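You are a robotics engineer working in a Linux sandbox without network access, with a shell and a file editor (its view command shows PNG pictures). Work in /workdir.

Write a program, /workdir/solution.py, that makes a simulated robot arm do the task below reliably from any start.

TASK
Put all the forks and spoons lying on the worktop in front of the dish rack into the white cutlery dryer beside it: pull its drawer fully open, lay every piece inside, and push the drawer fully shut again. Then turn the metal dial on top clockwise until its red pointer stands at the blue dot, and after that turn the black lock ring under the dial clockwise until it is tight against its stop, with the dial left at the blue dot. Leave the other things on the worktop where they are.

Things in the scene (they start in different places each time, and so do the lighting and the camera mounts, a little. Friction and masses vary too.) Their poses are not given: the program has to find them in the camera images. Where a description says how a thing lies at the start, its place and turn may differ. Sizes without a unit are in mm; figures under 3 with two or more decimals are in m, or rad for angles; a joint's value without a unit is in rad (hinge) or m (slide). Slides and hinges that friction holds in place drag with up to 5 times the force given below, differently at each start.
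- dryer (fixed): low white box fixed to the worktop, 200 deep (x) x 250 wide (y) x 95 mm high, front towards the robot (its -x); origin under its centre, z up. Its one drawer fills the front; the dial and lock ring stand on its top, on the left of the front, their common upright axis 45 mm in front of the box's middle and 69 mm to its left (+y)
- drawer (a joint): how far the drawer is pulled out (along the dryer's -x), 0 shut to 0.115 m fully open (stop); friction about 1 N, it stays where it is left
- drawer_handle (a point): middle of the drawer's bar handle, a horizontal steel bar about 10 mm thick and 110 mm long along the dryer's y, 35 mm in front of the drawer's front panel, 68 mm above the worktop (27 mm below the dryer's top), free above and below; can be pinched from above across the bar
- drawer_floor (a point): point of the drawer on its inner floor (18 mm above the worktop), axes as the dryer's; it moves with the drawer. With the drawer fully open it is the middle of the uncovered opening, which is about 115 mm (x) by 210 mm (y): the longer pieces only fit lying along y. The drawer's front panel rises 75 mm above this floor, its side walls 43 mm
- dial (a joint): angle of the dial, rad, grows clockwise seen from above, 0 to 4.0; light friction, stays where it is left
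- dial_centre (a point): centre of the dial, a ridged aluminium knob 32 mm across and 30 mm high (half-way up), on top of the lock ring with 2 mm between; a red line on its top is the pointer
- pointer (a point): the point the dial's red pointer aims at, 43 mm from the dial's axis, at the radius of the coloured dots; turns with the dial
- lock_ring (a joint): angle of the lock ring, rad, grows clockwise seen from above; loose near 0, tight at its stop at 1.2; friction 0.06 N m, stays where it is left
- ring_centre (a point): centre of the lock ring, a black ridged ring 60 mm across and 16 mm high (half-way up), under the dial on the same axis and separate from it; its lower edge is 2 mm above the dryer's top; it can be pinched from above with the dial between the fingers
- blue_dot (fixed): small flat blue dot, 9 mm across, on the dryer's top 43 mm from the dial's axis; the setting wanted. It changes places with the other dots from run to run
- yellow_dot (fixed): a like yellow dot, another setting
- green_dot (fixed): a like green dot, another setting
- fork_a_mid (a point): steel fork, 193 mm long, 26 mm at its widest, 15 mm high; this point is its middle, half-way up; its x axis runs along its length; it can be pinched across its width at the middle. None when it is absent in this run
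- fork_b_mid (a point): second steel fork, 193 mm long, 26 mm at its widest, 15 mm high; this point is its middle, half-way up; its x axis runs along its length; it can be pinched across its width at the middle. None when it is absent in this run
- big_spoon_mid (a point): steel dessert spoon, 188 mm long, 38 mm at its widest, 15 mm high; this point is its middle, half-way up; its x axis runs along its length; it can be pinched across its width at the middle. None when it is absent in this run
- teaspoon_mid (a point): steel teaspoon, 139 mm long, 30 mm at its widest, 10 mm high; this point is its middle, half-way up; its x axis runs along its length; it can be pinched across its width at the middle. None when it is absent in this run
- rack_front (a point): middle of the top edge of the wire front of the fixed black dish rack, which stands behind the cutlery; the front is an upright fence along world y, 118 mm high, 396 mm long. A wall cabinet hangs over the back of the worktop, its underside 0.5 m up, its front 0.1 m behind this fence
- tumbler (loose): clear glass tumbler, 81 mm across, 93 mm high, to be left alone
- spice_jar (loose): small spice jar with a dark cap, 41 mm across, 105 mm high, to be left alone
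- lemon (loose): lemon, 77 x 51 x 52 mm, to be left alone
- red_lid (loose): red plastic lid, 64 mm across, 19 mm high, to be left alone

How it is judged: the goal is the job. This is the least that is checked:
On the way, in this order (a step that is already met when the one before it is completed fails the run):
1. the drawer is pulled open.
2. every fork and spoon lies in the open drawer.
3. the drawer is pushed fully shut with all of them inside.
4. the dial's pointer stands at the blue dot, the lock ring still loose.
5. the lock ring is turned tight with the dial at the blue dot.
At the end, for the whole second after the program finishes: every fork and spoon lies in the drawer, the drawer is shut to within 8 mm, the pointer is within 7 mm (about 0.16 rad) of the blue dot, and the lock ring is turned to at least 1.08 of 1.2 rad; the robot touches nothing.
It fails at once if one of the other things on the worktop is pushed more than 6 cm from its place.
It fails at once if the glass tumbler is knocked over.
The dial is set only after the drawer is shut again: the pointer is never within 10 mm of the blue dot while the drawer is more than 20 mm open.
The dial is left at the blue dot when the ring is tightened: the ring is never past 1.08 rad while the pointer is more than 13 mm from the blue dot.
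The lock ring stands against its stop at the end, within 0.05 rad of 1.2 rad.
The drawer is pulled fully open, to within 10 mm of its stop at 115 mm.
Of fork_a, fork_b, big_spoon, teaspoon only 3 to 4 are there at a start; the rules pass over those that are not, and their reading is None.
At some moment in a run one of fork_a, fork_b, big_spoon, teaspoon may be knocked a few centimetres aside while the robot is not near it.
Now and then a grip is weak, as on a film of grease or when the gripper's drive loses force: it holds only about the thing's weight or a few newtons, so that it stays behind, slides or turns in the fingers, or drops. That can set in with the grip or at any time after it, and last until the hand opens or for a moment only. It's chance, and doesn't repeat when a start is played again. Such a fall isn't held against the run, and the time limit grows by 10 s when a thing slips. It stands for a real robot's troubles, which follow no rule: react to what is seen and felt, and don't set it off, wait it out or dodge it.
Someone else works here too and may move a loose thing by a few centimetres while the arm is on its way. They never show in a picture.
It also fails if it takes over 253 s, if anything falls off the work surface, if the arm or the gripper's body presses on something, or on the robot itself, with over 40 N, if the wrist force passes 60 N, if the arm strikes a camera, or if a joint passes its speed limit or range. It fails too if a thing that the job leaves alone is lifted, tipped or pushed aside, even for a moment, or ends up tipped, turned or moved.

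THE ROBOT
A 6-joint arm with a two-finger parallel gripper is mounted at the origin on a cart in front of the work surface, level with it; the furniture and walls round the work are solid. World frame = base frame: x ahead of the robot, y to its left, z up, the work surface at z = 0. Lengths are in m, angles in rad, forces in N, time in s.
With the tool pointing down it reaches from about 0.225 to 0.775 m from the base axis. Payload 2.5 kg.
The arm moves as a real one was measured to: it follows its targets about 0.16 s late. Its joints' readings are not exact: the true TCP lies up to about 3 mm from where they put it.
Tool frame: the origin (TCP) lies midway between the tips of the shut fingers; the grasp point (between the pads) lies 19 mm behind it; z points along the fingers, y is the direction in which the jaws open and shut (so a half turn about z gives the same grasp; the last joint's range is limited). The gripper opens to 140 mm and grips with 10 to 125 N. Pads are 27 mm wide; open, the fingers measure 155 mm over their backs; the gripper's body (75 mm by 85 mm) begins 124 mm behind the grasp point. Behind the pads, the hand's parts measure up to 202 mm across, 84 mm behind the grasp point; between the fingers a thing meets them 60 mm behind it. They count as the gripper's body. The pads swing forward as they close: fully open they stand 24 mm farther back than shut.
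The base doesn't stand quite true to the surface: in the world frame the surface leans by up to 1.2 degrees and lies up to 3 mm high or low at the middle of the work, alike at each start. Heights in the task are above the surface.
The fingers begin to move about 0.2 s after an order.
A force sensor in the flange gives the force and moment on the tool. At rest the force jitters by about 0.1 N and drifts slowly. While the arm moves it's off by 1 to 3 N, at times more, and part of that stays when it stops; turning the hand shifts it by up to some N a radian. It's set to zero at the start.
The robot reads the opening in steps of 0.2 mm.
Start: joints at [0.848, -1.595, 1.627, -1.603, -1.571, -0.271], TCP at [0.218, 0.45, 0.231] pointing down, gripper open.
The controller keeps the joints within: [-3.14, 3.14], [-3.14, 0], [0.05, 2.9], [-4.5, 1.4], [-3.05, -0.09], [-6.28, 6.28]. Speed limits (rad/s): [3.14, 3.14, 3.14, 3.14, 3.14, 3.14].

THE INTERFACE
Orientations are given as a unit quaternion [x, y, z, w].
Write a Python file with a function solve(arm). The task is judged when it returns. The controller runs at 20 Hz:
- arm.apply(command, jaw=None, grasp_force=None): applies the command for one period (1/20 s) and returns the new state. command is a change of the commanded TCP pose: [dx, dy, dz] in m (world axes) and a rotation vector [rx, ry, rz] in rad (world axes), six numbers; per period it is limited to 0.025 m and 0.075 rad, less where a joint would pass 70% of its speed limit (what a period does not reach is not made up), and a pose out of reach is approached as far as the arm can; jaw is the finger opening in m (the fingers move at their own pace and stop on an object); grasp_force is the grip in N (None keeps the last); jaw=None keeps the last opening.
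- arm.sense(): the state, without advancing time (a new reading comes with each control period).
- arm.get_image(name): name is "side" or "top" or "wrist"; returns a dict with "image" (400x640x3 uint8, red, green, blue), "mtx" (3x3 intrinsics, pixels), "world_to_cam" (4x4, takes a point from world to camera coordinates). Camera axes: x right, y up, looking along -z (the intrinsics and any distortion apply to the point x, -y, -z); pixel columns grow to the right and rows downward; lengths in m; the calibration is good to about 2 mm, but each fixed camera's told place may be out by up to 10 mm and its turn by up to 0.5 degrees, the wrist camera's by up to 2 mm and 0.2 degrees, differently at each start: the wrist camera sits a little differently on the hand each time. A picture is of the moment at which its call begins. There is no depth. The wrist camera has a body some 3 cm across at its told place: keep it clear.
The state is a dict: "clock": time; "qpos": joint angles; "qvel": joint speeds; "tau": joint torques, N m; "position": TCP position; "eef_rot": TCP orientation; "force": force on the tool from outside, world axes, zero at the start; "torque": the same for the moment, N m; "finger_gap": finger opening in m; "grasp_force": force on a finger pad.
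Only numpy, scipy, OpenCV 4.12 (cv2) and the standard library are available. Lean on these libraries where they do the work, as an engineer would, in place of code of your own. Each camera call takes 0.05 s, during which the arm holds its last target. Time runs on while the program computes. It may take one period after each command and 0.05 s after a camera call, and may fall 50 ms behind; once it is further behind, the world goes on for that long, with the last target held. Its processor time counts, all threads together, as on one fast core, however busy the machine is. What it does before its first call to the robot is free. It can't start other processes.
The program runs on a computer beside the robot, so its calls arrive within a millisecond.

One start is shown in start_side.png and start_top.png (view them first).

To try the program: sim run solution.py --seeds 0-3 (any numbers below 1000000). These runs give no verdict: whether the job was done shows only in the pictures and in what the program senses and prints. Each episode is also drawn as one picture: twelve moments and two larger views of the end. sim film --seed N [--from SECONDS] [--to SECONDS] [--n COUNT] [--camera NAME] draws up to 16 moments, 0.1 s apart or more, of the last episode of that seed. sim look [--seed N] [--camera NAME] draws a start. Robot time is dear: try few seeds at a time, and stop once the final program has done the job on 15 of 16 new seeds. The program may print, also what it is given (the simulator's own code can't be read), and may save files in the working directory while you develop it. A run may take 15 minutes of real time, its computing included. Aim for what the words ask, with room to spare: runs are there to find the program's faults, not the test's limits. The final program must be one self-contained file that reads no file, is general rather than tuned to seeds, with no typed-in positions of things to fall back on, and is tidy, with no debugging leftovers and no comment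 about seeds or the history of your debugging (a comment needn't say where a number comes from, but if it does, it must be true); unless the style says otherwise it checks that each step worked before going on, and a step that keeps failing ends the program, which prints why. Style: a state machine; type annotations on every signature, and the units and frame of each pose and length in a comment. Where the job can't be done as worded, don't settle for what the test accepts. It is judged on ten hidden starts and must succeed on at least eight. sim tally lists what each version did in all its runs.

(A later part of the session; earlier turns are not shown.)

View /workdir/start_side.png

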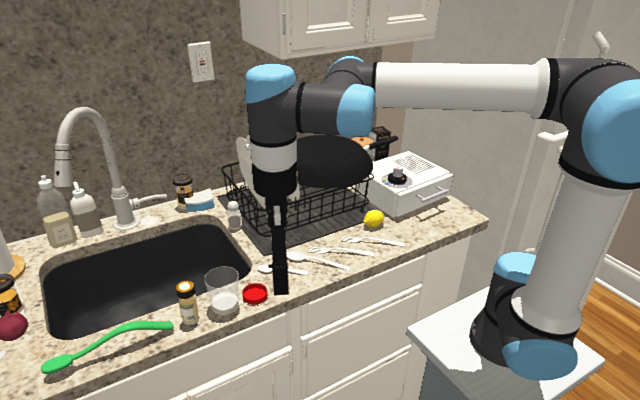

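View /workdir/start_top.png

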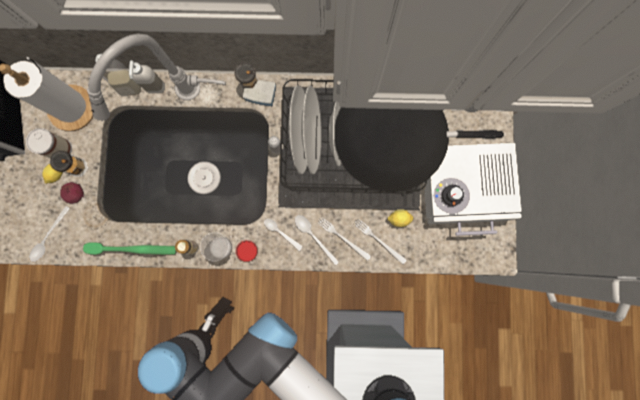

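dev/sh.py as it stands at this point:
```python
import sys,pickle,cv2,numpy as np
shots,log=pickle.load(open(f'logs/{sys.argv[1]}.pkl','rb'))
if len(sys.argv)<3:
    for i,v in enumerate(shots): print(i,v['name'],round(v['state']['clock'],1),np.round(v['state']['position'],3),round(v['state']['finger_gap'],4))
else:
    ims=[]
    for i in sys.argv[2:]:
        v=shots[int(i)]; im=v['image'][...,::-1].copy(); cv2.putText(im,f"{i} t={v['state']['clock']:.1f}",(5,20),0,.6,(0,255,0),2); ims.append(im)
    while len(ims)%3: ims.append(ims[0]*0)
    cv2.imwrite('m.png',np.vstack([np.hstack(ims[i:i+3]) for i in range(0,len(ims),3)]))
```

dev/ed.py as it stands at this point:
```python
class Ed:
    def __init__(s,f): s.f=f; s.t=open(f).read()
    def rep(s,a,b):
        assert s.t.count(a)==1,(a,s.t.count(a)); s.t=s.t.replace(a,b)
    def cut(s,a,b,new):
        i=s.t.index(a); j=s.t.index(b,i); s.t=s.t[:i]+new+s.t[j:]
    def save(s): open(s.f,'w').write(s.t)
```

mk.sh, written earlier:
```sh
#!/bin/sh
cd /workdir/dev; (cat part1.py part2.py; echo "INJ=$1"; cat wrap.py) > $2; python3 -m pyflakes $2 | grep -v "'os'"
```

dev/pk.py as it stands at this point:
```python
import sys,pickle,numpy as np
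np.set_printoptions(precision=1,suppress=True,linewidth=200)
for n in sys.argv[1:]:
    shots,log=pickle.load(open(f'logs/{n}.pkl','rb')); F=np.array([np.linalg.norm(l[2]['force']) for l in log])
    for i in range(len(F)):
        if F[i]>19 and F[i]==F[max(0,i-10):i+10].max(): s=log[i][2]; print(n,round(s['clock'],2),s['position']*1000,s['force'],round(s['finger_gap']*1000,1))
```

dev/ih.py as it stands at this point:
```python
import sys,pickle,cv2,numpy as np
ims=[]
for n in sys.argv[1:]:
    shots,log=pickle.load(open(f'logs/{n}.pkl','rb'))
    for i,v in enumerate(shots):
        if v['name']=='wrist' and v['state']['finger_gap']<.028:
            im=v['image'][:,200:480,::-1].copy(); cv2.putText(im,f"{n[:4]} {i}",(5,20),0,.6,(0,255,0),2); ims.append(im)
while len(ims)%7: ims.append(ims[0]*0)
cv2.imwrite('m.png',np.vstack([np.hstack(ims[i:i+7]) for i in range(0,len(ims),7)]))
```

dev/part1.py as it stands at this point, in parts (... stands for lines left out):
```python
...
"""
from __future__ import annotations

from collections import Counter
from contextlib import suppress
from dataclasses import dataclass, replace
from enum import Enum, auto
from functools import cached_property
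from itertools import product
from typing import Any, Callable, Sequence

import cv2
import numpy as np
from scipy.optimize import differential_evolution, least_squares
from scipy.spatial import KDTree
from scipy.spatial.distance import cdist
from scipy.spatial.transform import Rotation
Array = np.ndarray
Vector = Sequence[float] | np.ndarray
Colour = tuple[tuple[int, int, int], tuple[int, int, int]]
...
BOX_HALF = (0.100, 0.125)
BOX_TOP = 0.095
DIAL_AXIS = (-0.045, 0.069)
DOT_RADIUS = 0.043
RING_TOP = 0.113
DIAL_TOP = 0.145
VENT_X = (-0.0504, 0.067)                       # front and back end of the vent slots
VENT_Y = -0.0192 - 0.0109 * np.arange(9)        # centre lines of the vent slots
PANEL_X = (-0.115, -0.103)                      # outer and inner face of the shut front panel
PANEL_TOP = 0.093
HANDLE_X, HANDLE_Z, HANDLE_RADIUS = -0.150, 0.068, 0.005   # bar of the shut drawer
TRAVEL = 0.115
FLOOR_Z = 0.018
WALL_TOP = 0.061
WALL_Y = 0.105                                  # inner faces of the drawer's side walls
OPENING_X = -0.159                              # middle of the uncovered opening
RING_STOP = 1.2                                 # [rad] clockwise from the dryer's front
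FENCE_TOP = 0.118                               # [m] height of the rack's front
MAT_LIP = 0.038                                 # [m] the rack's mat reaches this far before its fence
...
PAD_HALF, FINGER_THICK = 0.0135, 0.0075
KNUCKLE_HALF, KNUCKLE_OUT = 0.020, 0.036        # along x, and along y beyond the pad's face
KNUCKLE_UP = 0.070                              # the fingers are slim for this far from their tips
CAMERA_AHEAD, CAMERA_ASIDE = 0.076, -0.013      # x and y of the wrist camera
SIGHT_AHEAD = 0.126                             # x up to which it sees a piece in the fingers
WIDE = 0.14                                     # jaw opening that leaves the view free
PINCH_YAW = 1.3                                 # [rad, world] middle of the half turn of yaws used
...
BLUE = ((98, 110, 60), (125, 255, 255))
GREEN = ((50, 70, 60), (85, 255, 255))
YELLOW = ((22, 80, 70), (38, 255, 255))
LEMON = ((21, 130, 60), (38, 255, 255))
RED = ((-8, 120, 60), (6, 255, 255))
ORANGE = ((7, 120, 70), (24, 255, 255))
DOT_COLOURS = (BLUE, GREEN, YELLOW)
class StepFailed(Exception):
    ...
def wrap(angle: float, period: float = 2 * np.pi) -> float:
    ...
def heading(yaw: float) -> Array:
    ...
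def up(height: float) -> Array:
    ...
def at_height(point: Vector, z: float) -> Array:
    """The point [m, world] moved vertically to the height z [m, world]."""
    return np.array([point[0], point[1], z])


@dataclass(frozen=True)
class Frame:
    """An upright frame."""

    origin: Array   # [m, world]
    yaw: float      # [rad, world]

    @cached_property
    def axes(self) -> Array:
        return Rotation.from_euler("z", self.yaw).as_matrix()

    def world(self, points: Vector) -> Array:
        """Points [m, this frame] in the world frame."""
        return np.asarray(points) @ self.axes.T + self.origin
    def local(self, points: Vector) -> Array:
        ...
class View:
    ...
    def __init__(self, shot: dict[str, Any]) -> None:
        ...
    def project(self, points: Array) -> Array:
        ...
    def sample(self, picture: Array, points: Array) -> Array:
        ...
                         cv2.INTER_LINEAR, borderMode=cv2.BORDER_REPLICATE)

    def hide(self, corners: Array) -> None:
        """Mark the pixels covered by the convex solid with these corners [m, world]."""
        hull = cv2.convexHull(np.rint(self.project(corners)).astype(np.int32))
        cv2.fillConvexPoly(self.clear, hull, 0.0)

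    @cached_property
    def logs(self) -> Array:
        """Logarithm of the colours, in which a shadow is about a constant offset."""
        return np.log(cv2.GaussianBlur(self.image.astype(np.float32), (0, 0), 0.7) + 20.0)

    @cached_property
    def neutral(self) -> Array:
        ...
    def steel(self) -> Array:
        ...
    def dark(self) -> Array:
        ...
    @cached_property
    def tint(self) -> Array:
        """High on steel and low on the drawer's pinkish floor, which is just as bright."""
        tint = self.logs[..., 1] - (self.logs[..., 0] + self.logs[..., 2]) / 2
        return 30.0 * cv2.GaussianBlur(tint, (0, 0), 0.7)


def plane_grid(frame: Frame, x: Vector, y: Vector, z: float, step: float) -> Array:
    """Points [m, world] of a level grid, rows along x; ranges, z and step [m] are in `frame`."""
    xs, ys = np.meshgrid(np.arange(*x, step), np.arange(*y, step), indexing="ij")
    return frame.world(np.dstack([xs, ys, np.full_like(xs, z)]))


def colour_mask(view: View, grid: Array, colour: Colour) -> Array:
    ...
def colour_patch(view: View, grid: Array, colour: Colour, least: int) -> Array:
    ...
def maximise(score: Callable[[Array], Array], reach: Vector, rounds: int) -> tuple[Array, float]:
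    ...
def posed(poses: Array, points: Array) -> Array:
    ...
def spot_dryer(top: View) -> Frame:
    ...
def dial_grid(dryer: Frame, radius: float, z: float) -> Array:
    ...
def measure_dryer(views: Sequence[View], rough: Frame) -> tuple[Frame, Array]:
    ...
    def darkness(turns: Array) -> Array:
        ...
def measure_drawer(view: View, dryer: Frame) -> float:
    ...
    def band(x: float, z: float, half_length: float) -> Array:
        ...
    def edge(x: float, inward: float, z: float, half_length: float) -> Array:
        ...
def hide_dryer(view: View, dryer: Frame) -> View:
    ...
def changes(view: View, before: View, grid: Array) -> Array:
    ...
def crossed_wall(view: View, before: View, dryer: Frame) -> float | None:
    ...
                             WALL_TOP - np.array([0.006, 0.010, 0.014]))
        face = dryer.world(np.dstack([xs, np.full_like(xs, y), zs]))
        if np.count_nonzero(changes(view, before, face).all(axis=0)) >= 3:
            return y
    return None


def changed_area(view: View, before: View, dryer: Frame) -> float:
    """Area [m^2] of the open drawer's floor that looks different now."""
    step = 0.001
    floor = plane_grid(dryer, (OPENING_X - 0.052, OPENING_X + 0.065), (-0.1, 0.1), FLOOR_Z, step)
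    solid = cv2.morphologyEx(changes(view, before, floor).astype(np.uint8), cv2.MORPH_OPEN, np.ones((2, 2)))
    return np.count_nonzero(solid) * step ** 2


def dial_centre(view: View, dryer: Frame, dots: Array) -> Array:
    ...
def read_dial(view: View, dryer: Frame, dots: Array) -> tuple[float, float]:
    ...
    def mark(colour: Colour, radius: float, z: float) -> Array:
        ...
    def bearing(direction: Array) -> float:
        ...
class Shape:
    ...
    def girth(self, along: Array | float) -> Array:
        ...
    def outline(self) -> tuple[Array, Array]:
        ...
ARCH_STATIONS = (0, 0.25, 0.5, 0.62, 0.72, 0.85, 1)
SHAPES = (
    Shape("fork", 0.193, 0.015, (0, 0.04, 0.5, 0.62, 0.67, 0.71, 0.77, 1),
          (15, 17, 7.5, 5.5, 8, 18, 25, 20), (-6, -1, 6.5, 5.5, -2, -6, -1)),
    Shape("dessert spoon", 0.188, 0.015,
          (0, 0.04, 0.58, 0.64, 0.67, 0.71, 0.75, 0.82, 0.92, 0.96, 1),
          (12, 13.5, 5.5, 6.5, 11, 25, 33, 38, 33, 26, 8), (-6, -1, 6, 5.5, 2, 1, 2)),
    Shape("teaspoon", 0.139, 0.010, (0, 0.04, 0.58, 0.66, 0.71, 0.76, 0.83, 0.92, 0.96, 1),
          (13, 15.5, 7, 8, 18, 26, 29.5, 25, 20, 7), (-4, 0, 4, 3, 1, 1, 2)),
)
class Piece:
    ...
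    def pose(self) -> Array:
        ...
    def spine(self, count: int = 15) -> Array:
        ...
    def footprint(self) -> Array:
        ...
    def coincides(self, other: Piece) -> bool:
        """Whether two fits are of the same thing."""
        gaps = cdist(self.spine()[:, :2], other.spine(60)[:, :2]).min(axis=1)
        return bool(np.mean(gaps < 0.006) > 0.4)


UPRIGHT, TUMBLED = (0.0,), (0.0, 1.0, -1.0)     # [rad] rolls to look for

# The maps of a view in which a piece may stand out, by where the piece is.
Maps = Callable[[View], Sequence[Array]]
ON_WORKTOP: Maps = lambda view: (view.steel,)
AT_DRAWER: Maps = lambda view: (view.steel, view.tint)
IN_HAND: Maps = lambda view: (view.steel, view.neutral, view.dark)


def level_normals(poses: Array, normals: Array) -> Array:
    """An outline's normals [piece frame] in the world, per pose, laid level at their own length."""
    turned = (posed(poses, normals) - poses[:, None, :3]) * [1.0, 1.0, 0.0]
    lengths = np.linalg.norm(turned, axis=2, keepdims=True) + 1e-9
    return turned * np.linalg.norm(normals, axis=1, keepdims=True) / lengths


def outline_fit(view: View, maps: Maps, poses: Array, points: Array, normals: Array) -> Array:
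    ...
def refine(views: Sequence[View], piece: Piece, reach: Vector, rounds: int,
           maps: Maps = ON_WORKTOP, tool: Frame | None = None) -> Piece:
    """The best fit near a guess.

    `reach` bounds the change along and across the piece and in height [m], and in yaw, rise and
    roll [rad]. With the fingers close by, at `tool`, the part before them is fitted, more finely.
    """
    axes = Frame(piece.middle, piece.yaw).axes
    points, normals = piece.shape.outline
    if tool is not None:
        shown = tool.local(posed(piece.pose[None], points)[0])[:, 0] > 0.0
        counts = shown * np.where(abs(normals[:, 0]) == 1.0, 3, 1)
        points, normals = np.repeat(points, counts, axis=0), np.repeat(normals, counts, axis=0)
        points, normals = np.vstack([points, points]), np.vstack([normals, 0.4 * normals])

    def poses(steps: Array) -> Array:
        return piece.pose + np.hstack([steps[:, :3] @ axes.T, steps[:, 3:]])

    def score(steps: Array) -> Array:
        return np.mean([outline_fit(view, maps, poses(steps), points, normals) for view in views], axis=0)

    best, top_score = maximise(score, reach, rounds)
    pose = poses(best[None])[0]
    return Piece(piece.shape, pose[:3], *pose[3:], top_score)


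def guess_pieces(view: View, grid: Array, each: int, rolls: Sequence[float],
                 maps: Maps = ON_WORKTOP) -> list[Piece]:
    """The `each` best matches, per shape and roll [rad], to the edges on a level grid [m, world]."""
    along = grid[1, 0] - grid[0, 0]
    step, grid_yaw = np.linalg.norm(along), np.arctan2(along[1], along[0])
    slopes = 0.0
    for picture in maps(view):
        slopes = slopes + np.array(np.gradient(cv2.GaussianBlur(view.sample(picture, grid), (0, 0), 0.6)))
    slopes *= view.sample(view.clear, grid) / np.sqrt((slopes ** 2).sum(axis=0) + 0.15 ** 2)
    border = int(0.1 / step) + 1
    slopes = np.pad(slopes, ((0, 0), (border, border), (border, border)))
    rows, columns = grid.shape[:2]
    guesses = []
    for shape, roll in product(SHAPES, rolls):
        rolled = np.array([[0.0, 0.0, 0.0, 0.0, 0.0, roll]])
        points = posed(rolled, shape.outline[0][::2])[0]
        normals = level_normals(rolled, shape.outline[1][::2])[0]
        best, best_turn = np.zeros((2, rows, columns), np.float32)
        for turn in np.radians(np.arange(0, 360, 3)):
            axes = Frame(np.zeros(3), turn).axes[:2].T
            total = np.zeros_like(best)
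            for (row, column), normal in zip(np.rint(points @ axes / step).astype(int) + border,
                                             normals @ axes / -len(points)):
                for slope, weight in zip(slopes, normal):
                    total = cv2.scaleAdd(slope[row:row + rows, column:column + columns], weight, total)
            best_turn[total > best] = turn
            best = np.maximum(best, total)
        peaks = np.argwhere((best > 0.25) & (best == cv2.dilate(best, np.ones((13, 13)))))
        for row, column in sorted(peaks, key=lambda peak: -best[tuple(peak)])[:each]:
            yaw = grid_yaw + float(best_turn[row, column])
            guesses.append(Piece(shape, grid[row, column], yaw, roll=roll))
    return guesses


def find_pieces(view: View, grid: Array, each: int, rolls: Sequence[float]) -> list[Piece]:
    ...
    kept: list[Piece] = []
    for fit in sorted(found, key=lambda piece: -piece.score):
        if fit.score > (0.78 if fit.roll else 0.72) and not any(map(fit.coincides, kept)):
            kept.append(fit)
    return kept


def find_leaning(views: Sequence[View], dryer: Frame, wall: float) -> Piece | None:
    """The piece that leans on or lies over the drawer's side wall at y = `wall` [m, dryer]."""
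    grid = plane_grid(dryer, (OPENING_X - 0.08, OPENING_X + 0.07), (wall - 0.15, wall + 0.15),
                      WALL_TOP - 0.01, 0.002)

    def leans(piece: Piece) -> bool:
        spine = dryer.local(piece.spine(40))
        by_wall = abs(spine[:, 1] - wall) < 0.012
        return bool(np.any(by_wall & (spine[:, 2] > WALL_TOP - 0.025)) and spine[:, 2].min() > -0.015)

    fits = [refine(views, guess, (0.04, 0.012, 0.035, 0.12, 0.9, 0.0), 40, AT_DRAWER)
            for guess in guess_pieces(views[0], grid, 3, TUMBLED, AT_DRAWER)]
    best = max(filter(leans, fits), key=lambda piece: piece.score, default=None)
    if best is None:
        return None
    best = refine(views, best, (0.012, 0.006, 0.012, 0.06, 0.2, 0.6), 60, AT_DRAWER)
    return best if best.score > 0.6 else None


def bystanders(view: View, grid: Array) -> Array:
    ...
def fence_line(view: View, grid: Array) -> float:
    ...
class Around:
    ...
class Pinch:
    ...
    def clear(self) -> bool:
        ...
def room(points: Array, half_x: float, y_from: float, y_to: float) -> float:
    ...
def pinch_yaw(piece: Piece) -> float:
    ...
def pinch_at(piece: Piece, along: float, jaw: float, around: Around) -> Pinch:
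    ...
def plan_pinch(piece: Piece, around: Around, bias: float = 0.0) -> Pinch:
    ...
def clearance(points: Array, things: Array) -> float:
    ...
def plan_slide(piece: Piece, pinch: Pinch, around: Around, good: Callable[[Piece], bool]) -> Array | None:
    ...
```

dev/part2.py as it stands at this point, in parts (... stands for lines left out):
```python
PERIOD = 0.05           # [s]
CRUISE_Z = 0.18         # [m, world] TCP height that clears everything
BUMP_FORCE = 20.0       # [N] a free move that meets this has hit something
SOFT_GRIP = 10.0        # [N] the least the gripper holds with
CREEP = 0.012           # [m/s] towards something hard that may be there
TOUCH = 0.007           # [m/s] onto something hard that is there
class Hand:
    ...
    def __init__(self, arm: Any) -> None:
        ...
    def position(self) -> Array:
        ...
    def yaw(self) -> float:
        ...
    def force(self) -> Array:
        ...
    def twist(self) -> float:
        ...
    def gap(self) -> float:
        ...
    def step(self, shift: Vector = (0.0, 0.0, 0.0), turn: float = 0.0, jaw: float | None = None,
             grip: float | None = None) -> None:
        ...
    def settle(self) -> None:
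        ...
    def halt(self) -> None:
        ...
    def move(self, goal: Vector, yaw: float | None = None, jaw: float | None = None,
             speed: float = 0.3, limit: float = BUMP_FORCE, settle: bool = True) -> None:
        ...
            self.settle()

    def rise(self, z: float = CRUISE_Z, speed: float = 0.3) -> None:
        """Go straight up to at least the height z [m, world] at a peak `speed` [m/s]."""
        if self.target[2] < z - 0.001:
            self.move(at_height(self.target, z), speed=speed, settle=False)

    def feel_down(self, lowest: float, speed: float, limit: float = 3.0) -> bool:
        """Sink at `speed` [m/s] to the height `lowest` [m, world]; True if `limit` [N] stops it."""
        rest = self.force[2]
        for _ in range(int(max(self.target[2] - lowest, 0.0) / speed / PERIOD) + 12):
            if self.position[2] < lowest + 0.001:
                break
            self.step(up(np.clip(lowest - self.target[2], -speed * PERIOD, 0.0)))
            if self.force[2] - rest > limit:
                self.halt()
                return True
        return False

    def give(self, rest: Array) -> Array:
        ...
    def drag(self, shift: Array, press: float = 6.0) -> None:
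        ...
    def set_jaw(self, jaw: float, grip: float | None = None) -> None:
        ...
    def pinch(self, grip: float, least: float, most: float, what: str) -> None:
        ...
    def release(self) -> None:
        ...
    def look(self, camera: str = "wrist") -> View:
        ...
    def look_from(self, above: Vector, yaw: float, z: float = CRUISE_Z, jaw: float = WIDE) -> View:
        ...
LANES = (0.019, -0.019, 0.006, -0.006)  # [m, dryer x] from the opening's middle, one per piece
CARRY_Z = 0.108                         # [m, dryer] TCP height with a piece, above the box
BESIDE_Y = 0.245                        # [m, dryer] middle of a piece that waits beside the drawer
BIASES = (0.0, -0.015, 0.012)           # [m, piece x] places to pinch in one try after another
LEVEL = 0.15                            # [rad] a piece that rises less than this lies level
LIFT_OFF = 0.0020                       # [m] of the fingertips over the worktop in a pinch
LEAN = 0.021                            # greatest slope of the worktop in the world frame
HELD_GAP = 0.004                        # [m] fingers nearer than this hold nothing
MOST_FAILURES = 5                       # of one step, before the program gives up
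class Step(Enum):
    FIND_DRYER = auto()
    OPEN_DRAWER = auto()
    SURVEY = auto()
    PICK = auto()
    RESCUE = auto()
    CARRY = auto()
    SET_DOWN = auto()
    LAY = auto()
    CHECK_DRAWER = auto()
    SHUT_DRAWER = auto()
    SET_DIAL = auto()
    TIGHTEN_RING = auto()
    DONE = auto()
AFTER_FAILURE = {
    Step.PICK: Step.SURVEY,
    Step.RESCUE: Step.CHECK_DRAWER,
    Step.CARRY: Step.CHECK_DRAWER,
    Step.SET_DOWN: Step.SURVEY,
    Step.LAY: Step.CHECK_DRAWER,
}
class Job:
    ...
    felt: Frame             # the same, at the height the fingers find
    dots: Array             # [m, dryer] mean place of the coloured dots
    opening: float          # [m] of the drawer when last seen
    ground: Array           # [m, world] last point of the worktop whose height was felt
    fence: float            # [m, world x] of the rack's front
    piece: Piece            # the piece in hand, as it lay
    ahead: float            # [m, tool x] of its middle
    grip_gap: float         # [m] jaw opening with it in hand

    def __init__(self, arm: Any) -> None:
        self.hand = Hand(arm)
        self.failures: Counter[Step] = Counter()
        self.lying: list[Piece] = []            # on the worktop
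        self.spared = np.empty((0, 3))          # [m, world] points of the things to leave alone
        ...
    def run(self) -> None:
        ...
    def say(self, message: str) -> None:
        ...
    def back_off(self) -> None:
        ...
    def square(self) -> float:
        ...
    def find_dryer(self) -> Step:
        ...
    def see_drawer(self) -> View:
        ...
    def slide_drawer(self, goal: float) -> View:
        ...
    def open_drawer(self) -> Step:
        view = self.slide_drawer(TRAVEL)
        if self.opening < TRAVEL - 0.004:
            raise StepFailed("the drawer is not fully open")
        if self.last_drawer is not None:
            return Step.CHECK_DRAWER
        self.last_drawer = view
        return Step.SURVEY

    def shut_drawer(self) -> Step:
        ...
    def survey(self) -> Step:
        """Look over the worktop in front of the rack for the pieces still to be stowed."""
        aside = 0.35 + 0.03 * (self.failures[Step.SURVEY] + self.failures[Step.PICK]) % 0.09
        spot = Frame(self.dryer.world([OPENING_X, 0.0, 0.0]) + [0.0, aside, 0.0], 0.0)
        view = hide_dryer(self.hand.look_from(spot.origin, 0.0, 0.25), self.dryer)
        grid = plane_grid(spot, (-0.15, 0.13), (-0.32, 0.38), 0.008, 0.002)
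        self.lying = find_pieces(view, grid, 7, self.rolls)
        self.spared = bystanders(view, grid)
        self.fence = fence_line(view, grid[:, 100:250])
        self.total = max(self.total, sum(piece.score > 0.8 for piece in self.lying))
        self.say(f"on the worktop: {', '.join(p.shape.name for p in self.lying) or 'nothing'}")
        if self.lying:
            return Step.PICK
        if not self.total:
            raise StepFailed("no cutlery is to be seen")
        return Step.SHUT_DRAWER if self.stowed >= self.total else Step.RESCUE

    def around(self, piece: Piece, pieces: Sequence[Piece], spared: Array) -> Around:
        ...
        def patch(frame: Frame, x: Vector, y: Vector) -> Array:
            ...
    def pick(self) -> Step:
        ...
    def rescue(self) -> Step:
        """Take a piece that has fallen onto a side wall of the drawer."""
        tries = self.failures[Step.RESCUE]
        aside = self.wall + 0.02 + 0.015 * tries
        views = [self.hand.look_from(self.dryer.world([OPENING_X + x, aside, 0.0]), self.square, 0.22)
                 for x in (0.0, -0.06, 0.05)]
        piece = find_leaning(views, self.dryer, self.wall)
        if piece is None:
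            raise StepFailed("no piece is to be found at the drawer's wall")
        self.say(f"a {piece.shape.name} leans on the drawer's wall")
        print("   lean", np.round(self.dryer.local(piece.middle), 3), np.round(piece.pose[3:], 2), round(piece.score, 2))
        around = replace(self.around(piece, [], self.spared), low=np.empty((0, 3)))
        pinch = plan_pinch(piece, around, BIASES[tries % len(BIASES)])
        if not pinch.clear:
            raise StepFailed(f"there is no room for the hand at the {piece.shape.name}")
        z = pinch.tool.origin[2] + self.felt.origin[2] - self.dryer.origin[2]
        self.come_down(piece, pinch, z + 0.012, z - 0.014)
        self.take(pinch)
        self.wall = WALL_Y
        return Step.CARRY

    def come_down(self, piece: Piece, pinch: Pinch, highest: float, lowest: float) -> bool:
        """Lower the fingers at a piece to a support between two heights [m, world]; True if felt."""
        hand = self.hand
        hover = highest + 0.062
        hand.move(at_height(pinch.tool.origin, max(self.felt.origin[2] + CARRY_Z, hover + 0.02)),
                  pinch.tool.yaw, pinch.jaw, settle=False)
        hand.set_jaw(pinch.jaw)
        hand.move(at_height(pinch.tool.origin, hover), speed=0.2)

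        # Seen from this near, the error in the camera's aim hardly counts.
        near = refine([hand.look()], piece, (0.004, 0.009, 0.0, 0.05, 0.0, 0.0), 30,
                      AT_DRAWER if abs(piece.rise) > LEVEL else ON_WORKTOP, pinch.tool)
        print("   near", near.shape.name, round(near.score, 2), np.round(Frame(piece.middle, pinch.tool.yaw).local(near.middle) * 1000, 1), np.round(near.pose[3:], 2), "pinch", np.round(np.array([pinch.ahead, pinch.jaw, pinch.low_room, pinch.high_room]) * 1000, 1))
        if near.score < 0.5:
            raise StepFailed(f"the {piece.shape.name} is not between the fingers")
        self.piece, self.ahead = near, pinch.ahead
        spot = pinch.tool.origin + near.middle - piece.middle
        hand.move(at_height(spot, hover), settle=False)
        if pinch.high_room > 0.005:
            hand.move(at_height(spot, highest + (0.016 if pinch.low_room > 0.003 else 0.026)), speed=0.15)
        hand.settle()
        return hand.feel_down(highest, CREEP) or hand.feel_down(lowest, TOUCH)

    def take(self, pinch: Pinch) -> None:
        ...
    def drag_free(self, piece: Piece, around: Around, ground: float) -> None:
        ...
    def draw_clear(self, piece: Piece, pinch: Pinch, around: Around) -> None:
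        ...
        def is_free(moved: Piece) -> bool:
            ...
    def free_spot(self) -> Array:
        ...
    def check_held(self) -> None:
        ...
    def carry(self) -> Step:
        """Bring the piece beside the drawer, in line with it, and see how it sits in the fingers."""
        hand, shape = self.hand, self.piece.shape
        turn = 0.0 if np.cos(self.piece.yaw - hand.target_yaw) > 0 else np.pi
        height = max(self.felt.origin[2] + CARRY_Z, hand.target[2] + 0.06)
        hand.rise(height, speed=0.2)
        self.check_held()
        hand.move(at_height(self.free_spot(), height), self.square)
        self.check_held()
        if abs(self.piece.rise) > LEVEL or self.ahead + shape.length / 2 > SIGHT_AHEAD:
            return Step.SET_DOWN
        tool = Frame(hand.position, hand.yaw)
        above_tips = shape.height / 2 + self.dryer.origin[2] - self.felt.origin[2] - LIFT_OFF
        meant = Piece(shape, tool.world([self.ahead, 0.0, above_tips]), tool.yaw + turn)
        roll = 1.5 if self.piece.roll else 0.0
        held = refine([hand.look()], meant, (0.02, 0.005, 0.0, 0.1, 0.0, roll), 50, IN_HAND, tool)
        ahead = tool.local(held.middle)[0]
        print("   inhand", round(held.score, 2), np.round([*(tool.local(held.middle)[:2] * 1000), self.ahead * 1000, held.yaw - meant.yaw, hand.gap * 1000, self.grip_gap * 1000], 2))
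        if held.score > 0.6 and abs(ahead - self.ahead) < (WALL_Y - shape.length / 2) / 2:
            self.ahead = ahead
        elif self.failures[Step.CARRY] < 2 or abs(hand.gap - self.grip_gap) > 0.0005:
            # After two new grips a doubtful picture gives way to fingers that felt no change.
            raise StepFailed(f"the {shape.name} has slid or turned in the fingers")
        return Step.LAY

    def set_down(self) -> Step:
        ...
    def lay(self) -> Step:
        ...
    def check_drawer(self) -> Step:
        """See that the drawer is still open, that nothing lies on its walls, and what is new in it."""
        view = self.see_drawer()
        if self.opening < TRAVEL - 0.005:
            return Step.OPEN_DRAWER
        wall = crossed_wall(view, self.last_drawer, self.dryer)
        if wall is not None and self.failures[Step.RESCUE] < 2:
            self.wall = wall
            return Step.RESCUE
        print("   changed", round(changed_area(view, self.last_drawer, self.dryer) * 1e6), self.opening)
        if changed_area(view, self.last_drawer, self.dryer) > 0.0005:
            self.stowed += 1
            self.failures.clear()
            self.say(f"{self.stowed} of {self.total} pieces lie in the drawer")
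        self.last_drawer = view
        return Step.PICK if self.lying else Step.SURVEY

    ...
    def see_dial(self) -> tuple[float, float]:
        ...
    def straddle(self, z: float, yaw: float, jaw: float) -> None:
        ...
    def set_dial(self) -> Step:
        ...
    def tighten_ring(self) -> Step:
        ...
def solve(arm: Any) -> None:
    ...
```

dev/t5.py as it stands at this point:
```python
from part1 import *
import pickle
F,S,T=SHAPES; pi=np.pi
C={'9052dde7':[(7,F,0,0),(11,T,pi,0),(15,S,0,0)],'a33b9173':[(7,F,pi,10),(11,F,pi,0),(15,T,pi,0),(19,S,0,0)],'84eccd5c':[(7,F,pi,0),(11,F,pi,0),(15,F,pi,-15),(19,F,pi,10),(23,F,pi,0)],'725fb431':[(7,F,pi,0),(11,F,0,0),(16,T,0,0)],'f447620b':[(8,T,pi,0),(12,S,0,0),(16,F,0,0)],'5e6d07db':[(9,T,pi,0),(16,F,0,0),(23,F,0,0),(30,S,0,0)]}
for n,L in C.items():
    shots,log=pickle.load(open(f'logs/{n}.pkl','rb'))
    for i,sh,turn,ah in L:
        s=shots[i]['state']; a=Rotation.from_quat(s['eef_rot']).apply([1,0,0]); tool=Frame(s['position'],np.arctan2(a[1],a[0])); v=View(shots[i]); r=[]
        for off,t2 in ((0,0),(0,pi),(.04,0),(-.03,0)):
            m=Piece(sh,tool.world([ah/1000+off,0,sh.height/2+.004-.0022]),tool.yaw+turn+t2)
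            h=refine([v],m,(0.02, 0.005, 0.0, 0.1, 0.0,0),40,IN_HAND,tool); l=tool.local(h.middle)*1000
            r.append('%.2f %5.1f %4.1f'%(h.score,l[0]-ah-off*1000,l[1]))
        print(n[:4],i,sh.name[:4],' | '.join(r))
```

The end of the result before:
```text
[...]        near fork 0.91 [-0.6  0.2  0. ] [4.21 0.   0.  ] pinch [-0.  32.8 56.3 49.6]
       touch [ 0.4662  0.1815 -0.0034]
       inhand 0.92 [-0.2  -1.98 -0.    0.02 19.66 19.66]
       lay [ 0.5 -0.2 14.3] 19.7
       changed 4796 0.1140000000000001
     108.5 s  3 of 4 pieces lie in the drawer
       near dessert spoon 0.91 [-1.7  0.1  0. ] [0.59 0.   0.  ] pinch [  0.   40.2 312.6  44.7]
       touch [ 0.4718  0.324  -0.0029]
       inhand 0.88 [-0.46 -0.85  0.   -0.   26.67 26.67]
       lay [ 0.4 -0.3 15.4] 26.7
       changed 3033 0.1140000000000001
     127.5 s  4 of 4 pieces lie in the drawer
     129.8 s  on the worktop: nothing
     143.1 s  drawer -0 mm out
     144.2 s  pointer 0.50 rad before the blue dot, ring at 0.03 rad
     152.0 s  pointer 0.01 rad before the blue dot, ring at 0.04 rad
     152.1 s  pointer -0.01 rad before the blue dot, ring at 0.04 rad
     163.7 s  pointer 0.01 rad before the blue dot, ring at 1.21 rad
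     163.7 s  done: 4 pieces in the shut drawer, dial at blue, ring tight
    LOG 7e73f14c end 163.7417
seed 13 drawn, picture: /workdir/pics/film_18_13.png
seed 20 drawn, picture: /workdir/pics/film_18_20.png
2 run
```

```bash
cd /workdir/dev; cat > dv.py <<'E'
import sys,pickle,cv2,numpy as np
ims=[]
for n in sys.argv[1:]:
    shots,log=pickle.load(open(f'logs/{n}.pkl','rb')); p=shots[3]['state']['position']
    ix=[i for i,v in enumerate(shots) if np.linalg.norm(v['state']['position']-p)<.002]
    for i in (ix[1:] if len(sys.argv)<5 else ix[-2:]):
        im=shots[i]['image'][:300,180:480,::-1].copy(); cv2.putText(im,f"{n[:4]} {i}",(5,290),0,.6,(0,255,0),2); ims.append(im)
while len(ims)%6: ims.append(ims[0]*0)
cv2.imwrite('m.png',np.vstack([np.hstack(ims[i:i+6]) for i in range(0,len(ims),6)]))
E
python3 sh.py 84eccd5c | sed -n 19,30p; python3 sh.py 84eccd5c 23 24 25 ; cp m.png m2.png; python3 dv.py 84eccd5c 7e73f14c
```

View /workdir/dev/m.png

View /workdir/dev/m2.png

```text
18 wrist 74.6 [0.432 0.121 0.19 ] 0.1399
19 wrist 76.6 [0.476 0.173 0.063] 0.0332
20 wrist 83.3 [0.467 0.007 0.101] 0.0203
21 wrist 90.7 [ 0.517 -0.285  0.18 ] 0.1399
22 wrist 93.5 [0.442 0.186 0.19 ] 0.1399
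23 wrist 95.5 [0.466 0.232 0.062] 0.0328
24 wrist 101.9 [0.489 0.157 0.101] 0.0199
25 wrist 110.5 [0.429 0.098 0.25 ] 0.1399
26 wrist 115.0 [0.501 0.107 0.19 ] 0.1399
27 wrist 117.1 [0.489 0.14  0.063] 0.0319
28 wrist 123.0 [0.479 0.147 0.101] 0.019
29 wrist 130.3 [ 0.517 -0.285  0.18 ] 0.1399
```

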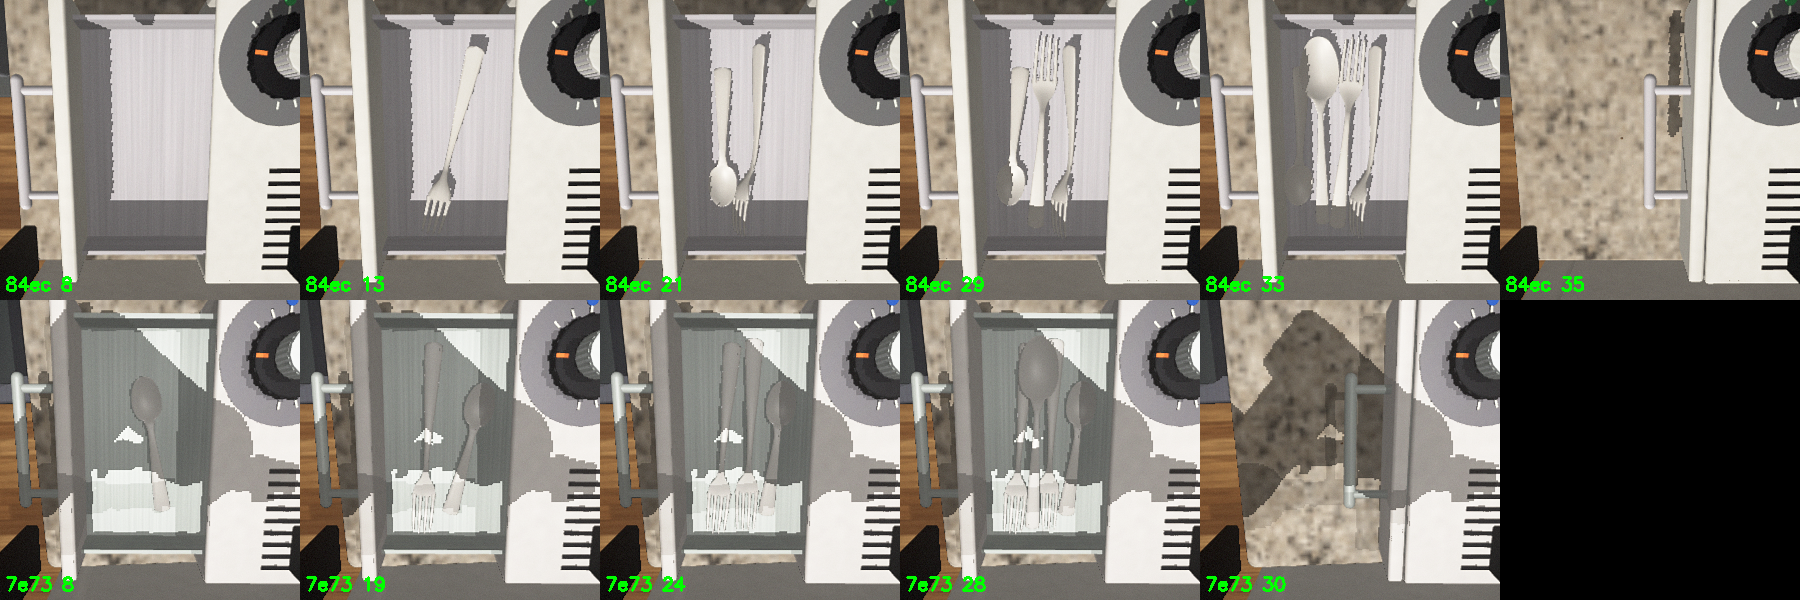

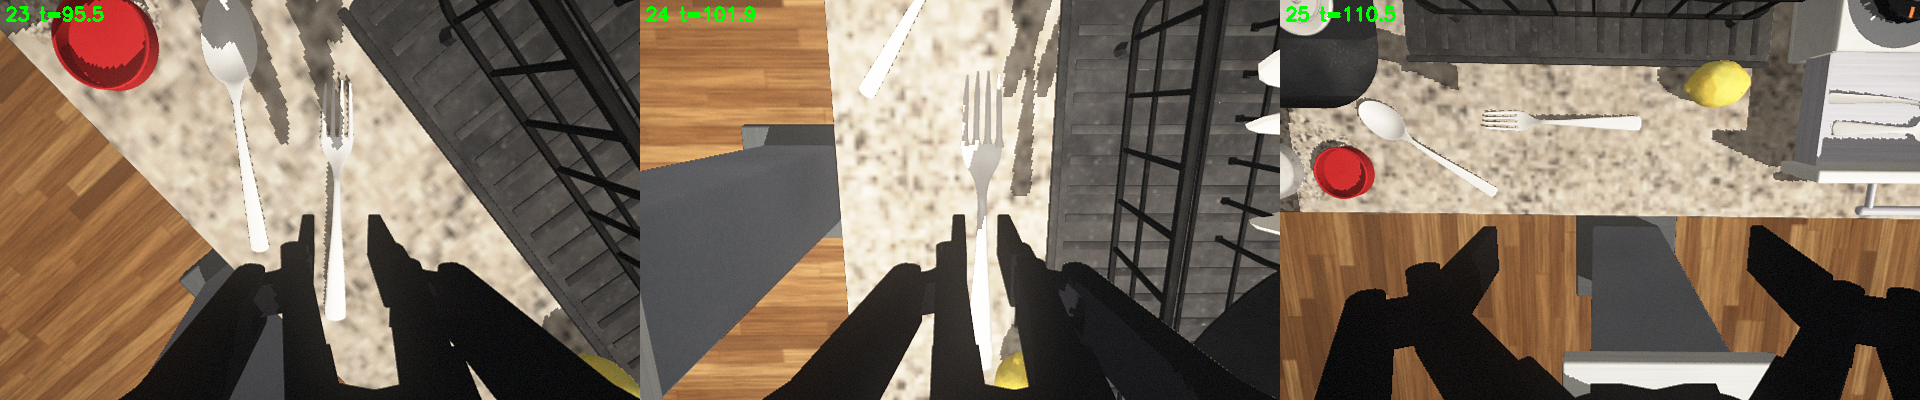

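```bash
cd /workdir/dev; python3 - <<'E'
from ed import Ed
e=Ed('part1.py')
e.rep("import cached_property","import cache, cached_property")
e.cut('    @cached_property\n    def tint','\ndef plane_grid','''    @cached_property
    def hue(self) -> Array:
        """The logarithms less their mean: the colour without its brightness."""
        return cv2.GaussianBlur(self.logs - self.logs.mean(axis=2, keepdims=True), (0, 0), 0.7)

''')
e.cut("# The maps of a view","def level_normals",'''# Gives the maps of a view that are high on a piece; they differ with what is behind it.
Maps = Callable[[View], Sequence[Array]]


def on_worktop(view: View) -> Sequence[Array]:
    return (view.steel,)


def in_hand(view: View) -> Sequence[Array]:
    return view.steel, view.neutral, view.dark


def at_drawer(steel_hue: Array, floor_hue: Array) -> Maps:
    """Maps for the drawer, whose floor is as bright as steel but not quite of its hue."""
    way = (steel_hue - floor_hue) / (np.linalg.norm(steel_hue - floor_hue) + 1e-6)

    @cache
    def maps(view: View) -> Sequence[Array]:
        return view.steel, view.hue @ (35.0 * way).astype(np.float32)

    return maps


''')
e.t=e.t.replace("Maps = ON_WORKTOP","Maps = on_worktop")
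e.rep("dryer: Frame, wall: float) -> Piece | None:","dryer: Frame, wall: float, maps: Maps) -> Piece | None:")
e.t=e.t.replace("AT_DRAWER","maps")
e.cut('def changed_area','    solid =','''def floor_grid(dryer: Frame) -> Array:
    """The open drawer's floor as points [m, world] 1 mm apart."""
    return plane_grid(dryer, (OPENING_X - 0.052, OPENING_X + 0.065), (-0.1, 0.1), FLOOR_Z, 0.001)


def changed_area(view: View, before: View, dryer: Frame) -> float:
    """Area [m^2] of the open drawer's floor that looks different now."""
''')
e.rep("    solid = cv2.morphologyEx(changes(view, before, floor).astype(np.uint8), cv2.MORPH_OPEN, np.ones((2, 2)))\n    return np.count_nonzero(solid) * step ** 2",
"    changed = changes(view, before, floor_grid(dryer)).astype(np.uint8)\n    return np.count_nonzero(cv2.morphologyEx(changed, cv2.MORPH_OPEN, np.ones((2, 2)))) * 1e-6")
e.rep('''    @cached_property
    def logs''','''    def hue_at(self, points: Array) -> Array:
        """Median hue over a 2-D array of points [m, world]."""
        return np.median(self.sample(self.hue, points), axis=(0, 1))

    @cached_property
    def logs''')
e.save()
e=Ed('part2.py')
e.rep("    grip_gap: float ","    steel_hue: Array\n    floor_hue: Array\n    grip_gap: float ")
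e.rep("        self.last_drawer = view\n        return Step.SURVEY","        self.last_drawer, self.floor_hue = view, view.hue_at(floor_grid(self.dryer))\n        return Step.SURVEY")
e.rep("        self.spared = bystanders(view, grid)\n","        if self.lying:\n            self.steel_hue = view.hue_at(self.lying[0].spine()[None])\n        self.spared = bystanders(view, grid)\n")
e.rep("find_pieces(view, grid, 7, self.rolls)","find_pieces(view, grid, 7, self.rolls if self.stowed < self.total else UPRIGHT)")
e.rep("        piece = find_leaning(views, self.dryer, self.wall)","        maps = at_drawer(self.steel_hue, self.floor_hue)\n        piece = find_leaning(views, self.dryer, self.wall, maps)")
e.rep("z + 0.012, z - 0.014)","z + 0.012, z - 0.014, maps)")
e.rep("lowest: float) -> bool:","lowest: float,\n                  maps: Maps = on_worktop) -> bool:")
e.rep("30,\n                      AT_DRAWER if abs(piece.rise) > LEVEL else ON_WORKTOP, pinch.tool)","30, maps, pinch.tool)")
e.cut("        held = refine(","        elif self.failures[Step.CARRY]",'''        view = hand.look()
        held, slid = (refine([view], meant, (along, 0.005, 0.0, 0.1, 0.0, roll), 40, in_hand, tool)
                      for along in (0.003, 0.025))
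        print("   inhand", round(held.score, 2), round(slid.score, 2), np.round([*(tool.local(held.middle)[:2] * 1000), tool.local(slid.middle)[0] * 1000, self.ahead * 1000, held.yaw - meant.yaw, hand.gap * 1000, self.grip_gap * 1000], 2))
        if held.score > max(0.6, slid.score - 0.04):
            self.ahead = (self.ahead + tool.local(held.middle)[0]) / 2
''')
e.save()
E
cat > t5b.py <<'E'
exec(open('t5.py').read().split("for n,L in")[0])
C['84eccd5c']=[(24,F,0,0)]
for n,L in C.items():
    shots,log=pickle.load(open(f'logs/{n}.pkl','rb'))
    for i,sh,turn,ah in L:
        s=shots[i]['state']; a=Rotation.from_quat(s['eef_rot']).apply([1,0,0]); tool=Frame(s['position'],np.arctan2(a[1],a[0])); v=View(shots[i]); r=[]
        for off in (0,.006,-.006,.012,-.012):
            m=Piece(sh,tool.world([ah/1000+off,0,sh.height/2+.004-.0022]),tool.yaw+turn)
            h,g=(refine([v],m,(al, 0.005, 0.0, 0.1, 0.0,0),40,in_hand,tool) for al in (.003,.025))
            r.append('%.2f %+.2f'%(h.score,g.score-h.score))
        print(n[:4],i,sh.name[:4],' | '.join(r))
E
python3 t5b.py
cat > astride.py <<'E'

_lay = Job.lay
AST = ASTRIDE
def lay(self):
    if not AST: return _lay(self)
    x, y, dyaw = AST.pop(0); print('   INJECT astride', x, y)
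    self.hand.move(at_height(self.felt.world([OPENING_X + x, y, 0]), self.felt.origin[2] + 0.108), self.square + dyaw)
    self.hand.move(self.hand.target - up(0.025)); self.hand.release()
    raise StepFailed('injected')
def lay2(self):
    try: return lay(self)
    except StepFailed:
        self.hand.rise(); self.hand.set_jaw(0.0); raise
Job.lay = lay2
E
./mk.sh "[]" inj2.py; (echo "ASTRIDE=[(0.0,0.075,0.0),(0.01,0.125,0.1)]"; cat astride.py) >> inj2.py; cd ..; sim run dev/inj2.py --seeds 17,15
```

```text
9052 7 fork 0.82 -0.00 | 0.67 +0.15 | 0.78 +0.03 | 0.61 +0.22 | 0.70 +0.11
9052 11 teas 0.91 +0.00 | 0.70 +0.21 | 0.73 +0.18 | 0.69 +0.23 | 0.64 +0.27
9052 15 dess 0.88 +0.00 | 0.63 +0.26 | 0.74 +0.14 | 0.41 +0.48 | 0.42 +0.46
a33b 7 fork 0.79 -0.00 | 0.77 +0.02 | 0.62 +0.17 | 0.77 +0.02 | 0.59 +0.20
a33b 11 fork 0.80 -0.00 | 0.72 +0.08 | 0.65 +0.15 | 0.70 +0.09 | 0.68 +0.12
a33b 15 teas 0.92 -0.00 | 0.74 +0.18 | 0.74 +0.19 | 0.62 +0.28 | 0.67 +0.26
a33b 19 dess 0.88 -0.00 | 0.68 +0.19 | 0.67 +0.22 | 0.50 +0.38 | 0.57 +0.33
84ec 24 fork 0.73 +0.01 | 0.74 -0.00 | 0.58 +0.18 | 0.59 +0.14 | 0.62 +0.13
725f 7 fork 0.91 -0.00 | 0.81 +0.10 | 0.79 +0.14 | 0.77 +0.13 | 0.64 +0.30
725f 11 fork 0.73 -0.00 | 0.70 +0.03 | 0.63 +0.11 | 0.56 +0.16 | 0.56 +0.18
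725f 16 teas 0.88 +0.00 | 0.74 +0.13 | 0.63 +0.25 | 0.52 +0.35 | 0.59 +0.29
f447 8 teas 0.96 -0.00 | 0.89 +0.05 | 0.69 +0.27 | 0.73 +0.20 | 0.64 +0.33
f447 12 dess 0.88 -0.00 | 0.66 +0.21 | 0.68 +0.20 | 0.51 +0.36 | 0.41 +0.47
f447 16 fork 0.77 +0.00 | 0.67 +0.10 | 0.66 +0.12 | 0.63 +0.14 | 0.63 +0.16
5e6d 9 teas 0.54 +0.18 | 0.47 +0.22 | 0.57 +0.16 | 0.48 +0.14 | 0.69 +0.04
5e6d 16 fork 0.88 -0.00 | 0.77 +0.11 | 0.76 +0.12 | 0.61 +0.27 | 0.65 +0.22
5e6d 23 fork 0.83 +0.00 | 0.73 +0.10 | 0.70 +0.12 | 0.65 +0.18 | 0.65 +0.16
5e6d 30 dess 0.91 -0.00 | 0.73 +0.18 | 0.73 +0.17 | 0.52 +0.39 | 0.51 +0.39
seed 17: ran (143.3 s, 9.5 s of it while the program computed)
  peaks (forces smoothed over 0.04 s; joint_speed as a share of its limit): {'wrist_N': 22.61, 'joint_speed': 0.56}; upsets: ['fork_b knocked at 37.3 s']
  printed:
       9.6 s  dryer at [ 0.655 -0.249 -0.007], yaw -0.035
      19.0 s  drawer 114 mm out
      21.4 s  on the worktop: dessert spoon, fork, fork
       near fork 0.8 [0.7 1.3 0. ] [1.77 0.   0.  ] pinch [  0.   32.8 111.9  58.1]
       touch [ 0.4274  0.0447 -0.0041]
       inhand 0.84 0.84 [-0.63  0.77 -0.65  0.   -0.01 20.11 20.11]
       INJECT astride 0.0 0.075
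      37.6 s  LAY failed: injected
       changed 2517 0.11375000000000011
      39.2 s  1 of 3 pieces lie in the drawer
      41.5 s  on the worktop: dessert spoon, fork
       near dessert spoon 0.9 [-1.3  0.8  0. ] [0.69 0.   0.  ] pinch [ 0.  40.2 21.7 53.2]
       touch [ 0.463   0.2331 -0.0035]
       inhand 0.84 0.84 [ 2.63 -2.05  2.53  0.    0.03 24.86 24.86]
       INJECT astride 0.01 0.125
      57.7 s  LAY failed: injected
       changed 14 0.11375000000000011
      61.8 s  on the worktop: fork, dessert spoon
       near dessert spoon 0.81 [0.1 2.4 0. ] [2.38 0.   0.  ] pinch [-11.3  42.1  31.9   6.6]
       touch [ 0.4414 -0.0571 -0.0056]
       inhand 0.8 0.8 [-11.42   1.3  -11.31 -11.28  -0.01  28.48  28.48]
       lay [ 0.4 -0.1 15.8] 28.5
       changed 5774 0.11375000000000011
      86.4 s  2 of 3 pieces lie in the drawer
       near fork 0.83 [0.1 0.3 0. ] [0.61 0.   0.  ] pinch [  0.   32.8 319.5  54.7]
       touch [ 0.4666  0.3143 -0.0025]
       inhand 0.84 0.84 [ 0.1   0.71  0.08  0.   -0.01 19.89 19.89]
       lay [ 0.6 -0.3 16.7] 19.9
       changed 5738 0.11375000000000011
     105.9 s  3 of 3 pieces lie in the drawer
     108.2 s  on the worktop: nothing
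     119.6 s  drawer -0 mm out
     120.7 s  pointer 1.33 rad before the blue dot, ring at 0.10 rad
     130.5 s  pointer 0.00 rad before the blue dot, ring at 0.10 rad
     130.6 s  pointer 0.01 rad before the blue dot, ring at 0.11 rad
     141.9 s  pointer 0.00 rad before the blue dot, ring at 1.22 rad
     141.9 s  done: 3 pieces in the shut drawer, dial at blue, ring tight
    LOG 414e26f9 end 141.9167
seed 15: ran (145.77 s, 40.27 s of it while the program computed)
  peaks (forces smoothed over 0.04 s; joint_speed as a share of its limit): {'wrist_N': 20.84, 'joint_speed': 0.53}; upsets: ['teaspoon knocked at 39.7 s']
  printed:
       9.3 s  dryer at [ 0.661 -0.234 -0.007], yaw -0.103
      18.4 s  drawer 115 mm out
      20.7 s  on the worktop: teaspoon, fork, dessert spoon
       near teaspoon 0.94 [-0.2  1.   0. ] [4.93 0.   0.  ] pinch [-0.  35.4 70.8 18.8]
       touch [ 0.433  -0.0137 -0.0047]
       inhand 0.93 0.93 [-0.21  1.84 -0.21 -0.   -0.01 22.15 22.15]
       INJECT astride 0.0 0.075
      37.4 s  LAY failed: injected
      42.1 s  a teaspoon leans on the drawer's wall
       lean [-0.222  0.057  0.085] [ 1.38  0.05 -0.28] 0.73
      42.1 s  RESCUE failed: there is no room for the hand at the teaspoon
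       changed 38 0.11450000000000009
      51.0 s  on the worktop: dessert spoon, fork
       near dessert spoon 0.88 [-0.9  0.1  0. ] [0.91 0.   0.  ] pinch [ 0.  40.2 51.6 51.3]
       touch [ 0.4598  0.1844 -0.0037]
       inhand 0.87 0.87 [-0.02  2.01 -0.02  0.   -0.   26.44 26.44]
       INJECT astride 0.01 0.125
      66.8 s  LAY failed: injected
      71.7 s  a teaspoon leans on the drawer's wall
       lean [-0.148  0.122  0.061] [ 1.21 -0.65  0.9 ] 0.84
      71.7 s  RESCUE failed: there is no room for the hand at the teaspoon
       changed 506 0.11450000000000009
      78.2 s  1 of 3 pieces lie in the drawer
      80.6 s  on the worktop: fork, teaspoon
       near fork 0.84 [1.1 0.2 0. ] [0.88 0.   0.  ] pinch [  0.   32.8 265.6  21.8]
       touch [ 0.4622  0.3376 -0.0024]
       inhand 0.82 0.82 [-1.17  2.54 -1.18  0.   -0.   19.89 19.89]
       lay [-0.1  0.   7.7] 19.9
       changed 1596 0.11450000000000009
     100.9 s  2 of 3 pieces lie in the drawer
     102.0 s  PICK failed: the teaspoon is no longer where it was
     106.3 s  on the worktop: teaspoon, dessert spoon
     111.6 s  PICK failed: the teaspoon is no longer where it was
     116.2 s  on the worktop: teaspoon
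     121.9 s  PICK failed: the teaspoon is no longer where it was
     126.5 s  on the worktop: teaspoon, dessert spoon
     132.0 s  PICK failed: the teaspoon is no longer where it was
     136.4 s  on the worktop: teaspoon, dessert spoon
     142.0 s  PICK failed: the teaspoon is no longer where it was
     144.4 s  giving up: PICK keeps failing
    LOG 292688ad end 144.4167
seed 15 drawn, picture: /workdir/pics/film_20_15.png
seed 17 drawn, picture: /workdir/pics/film_20_17.png
2 run
```

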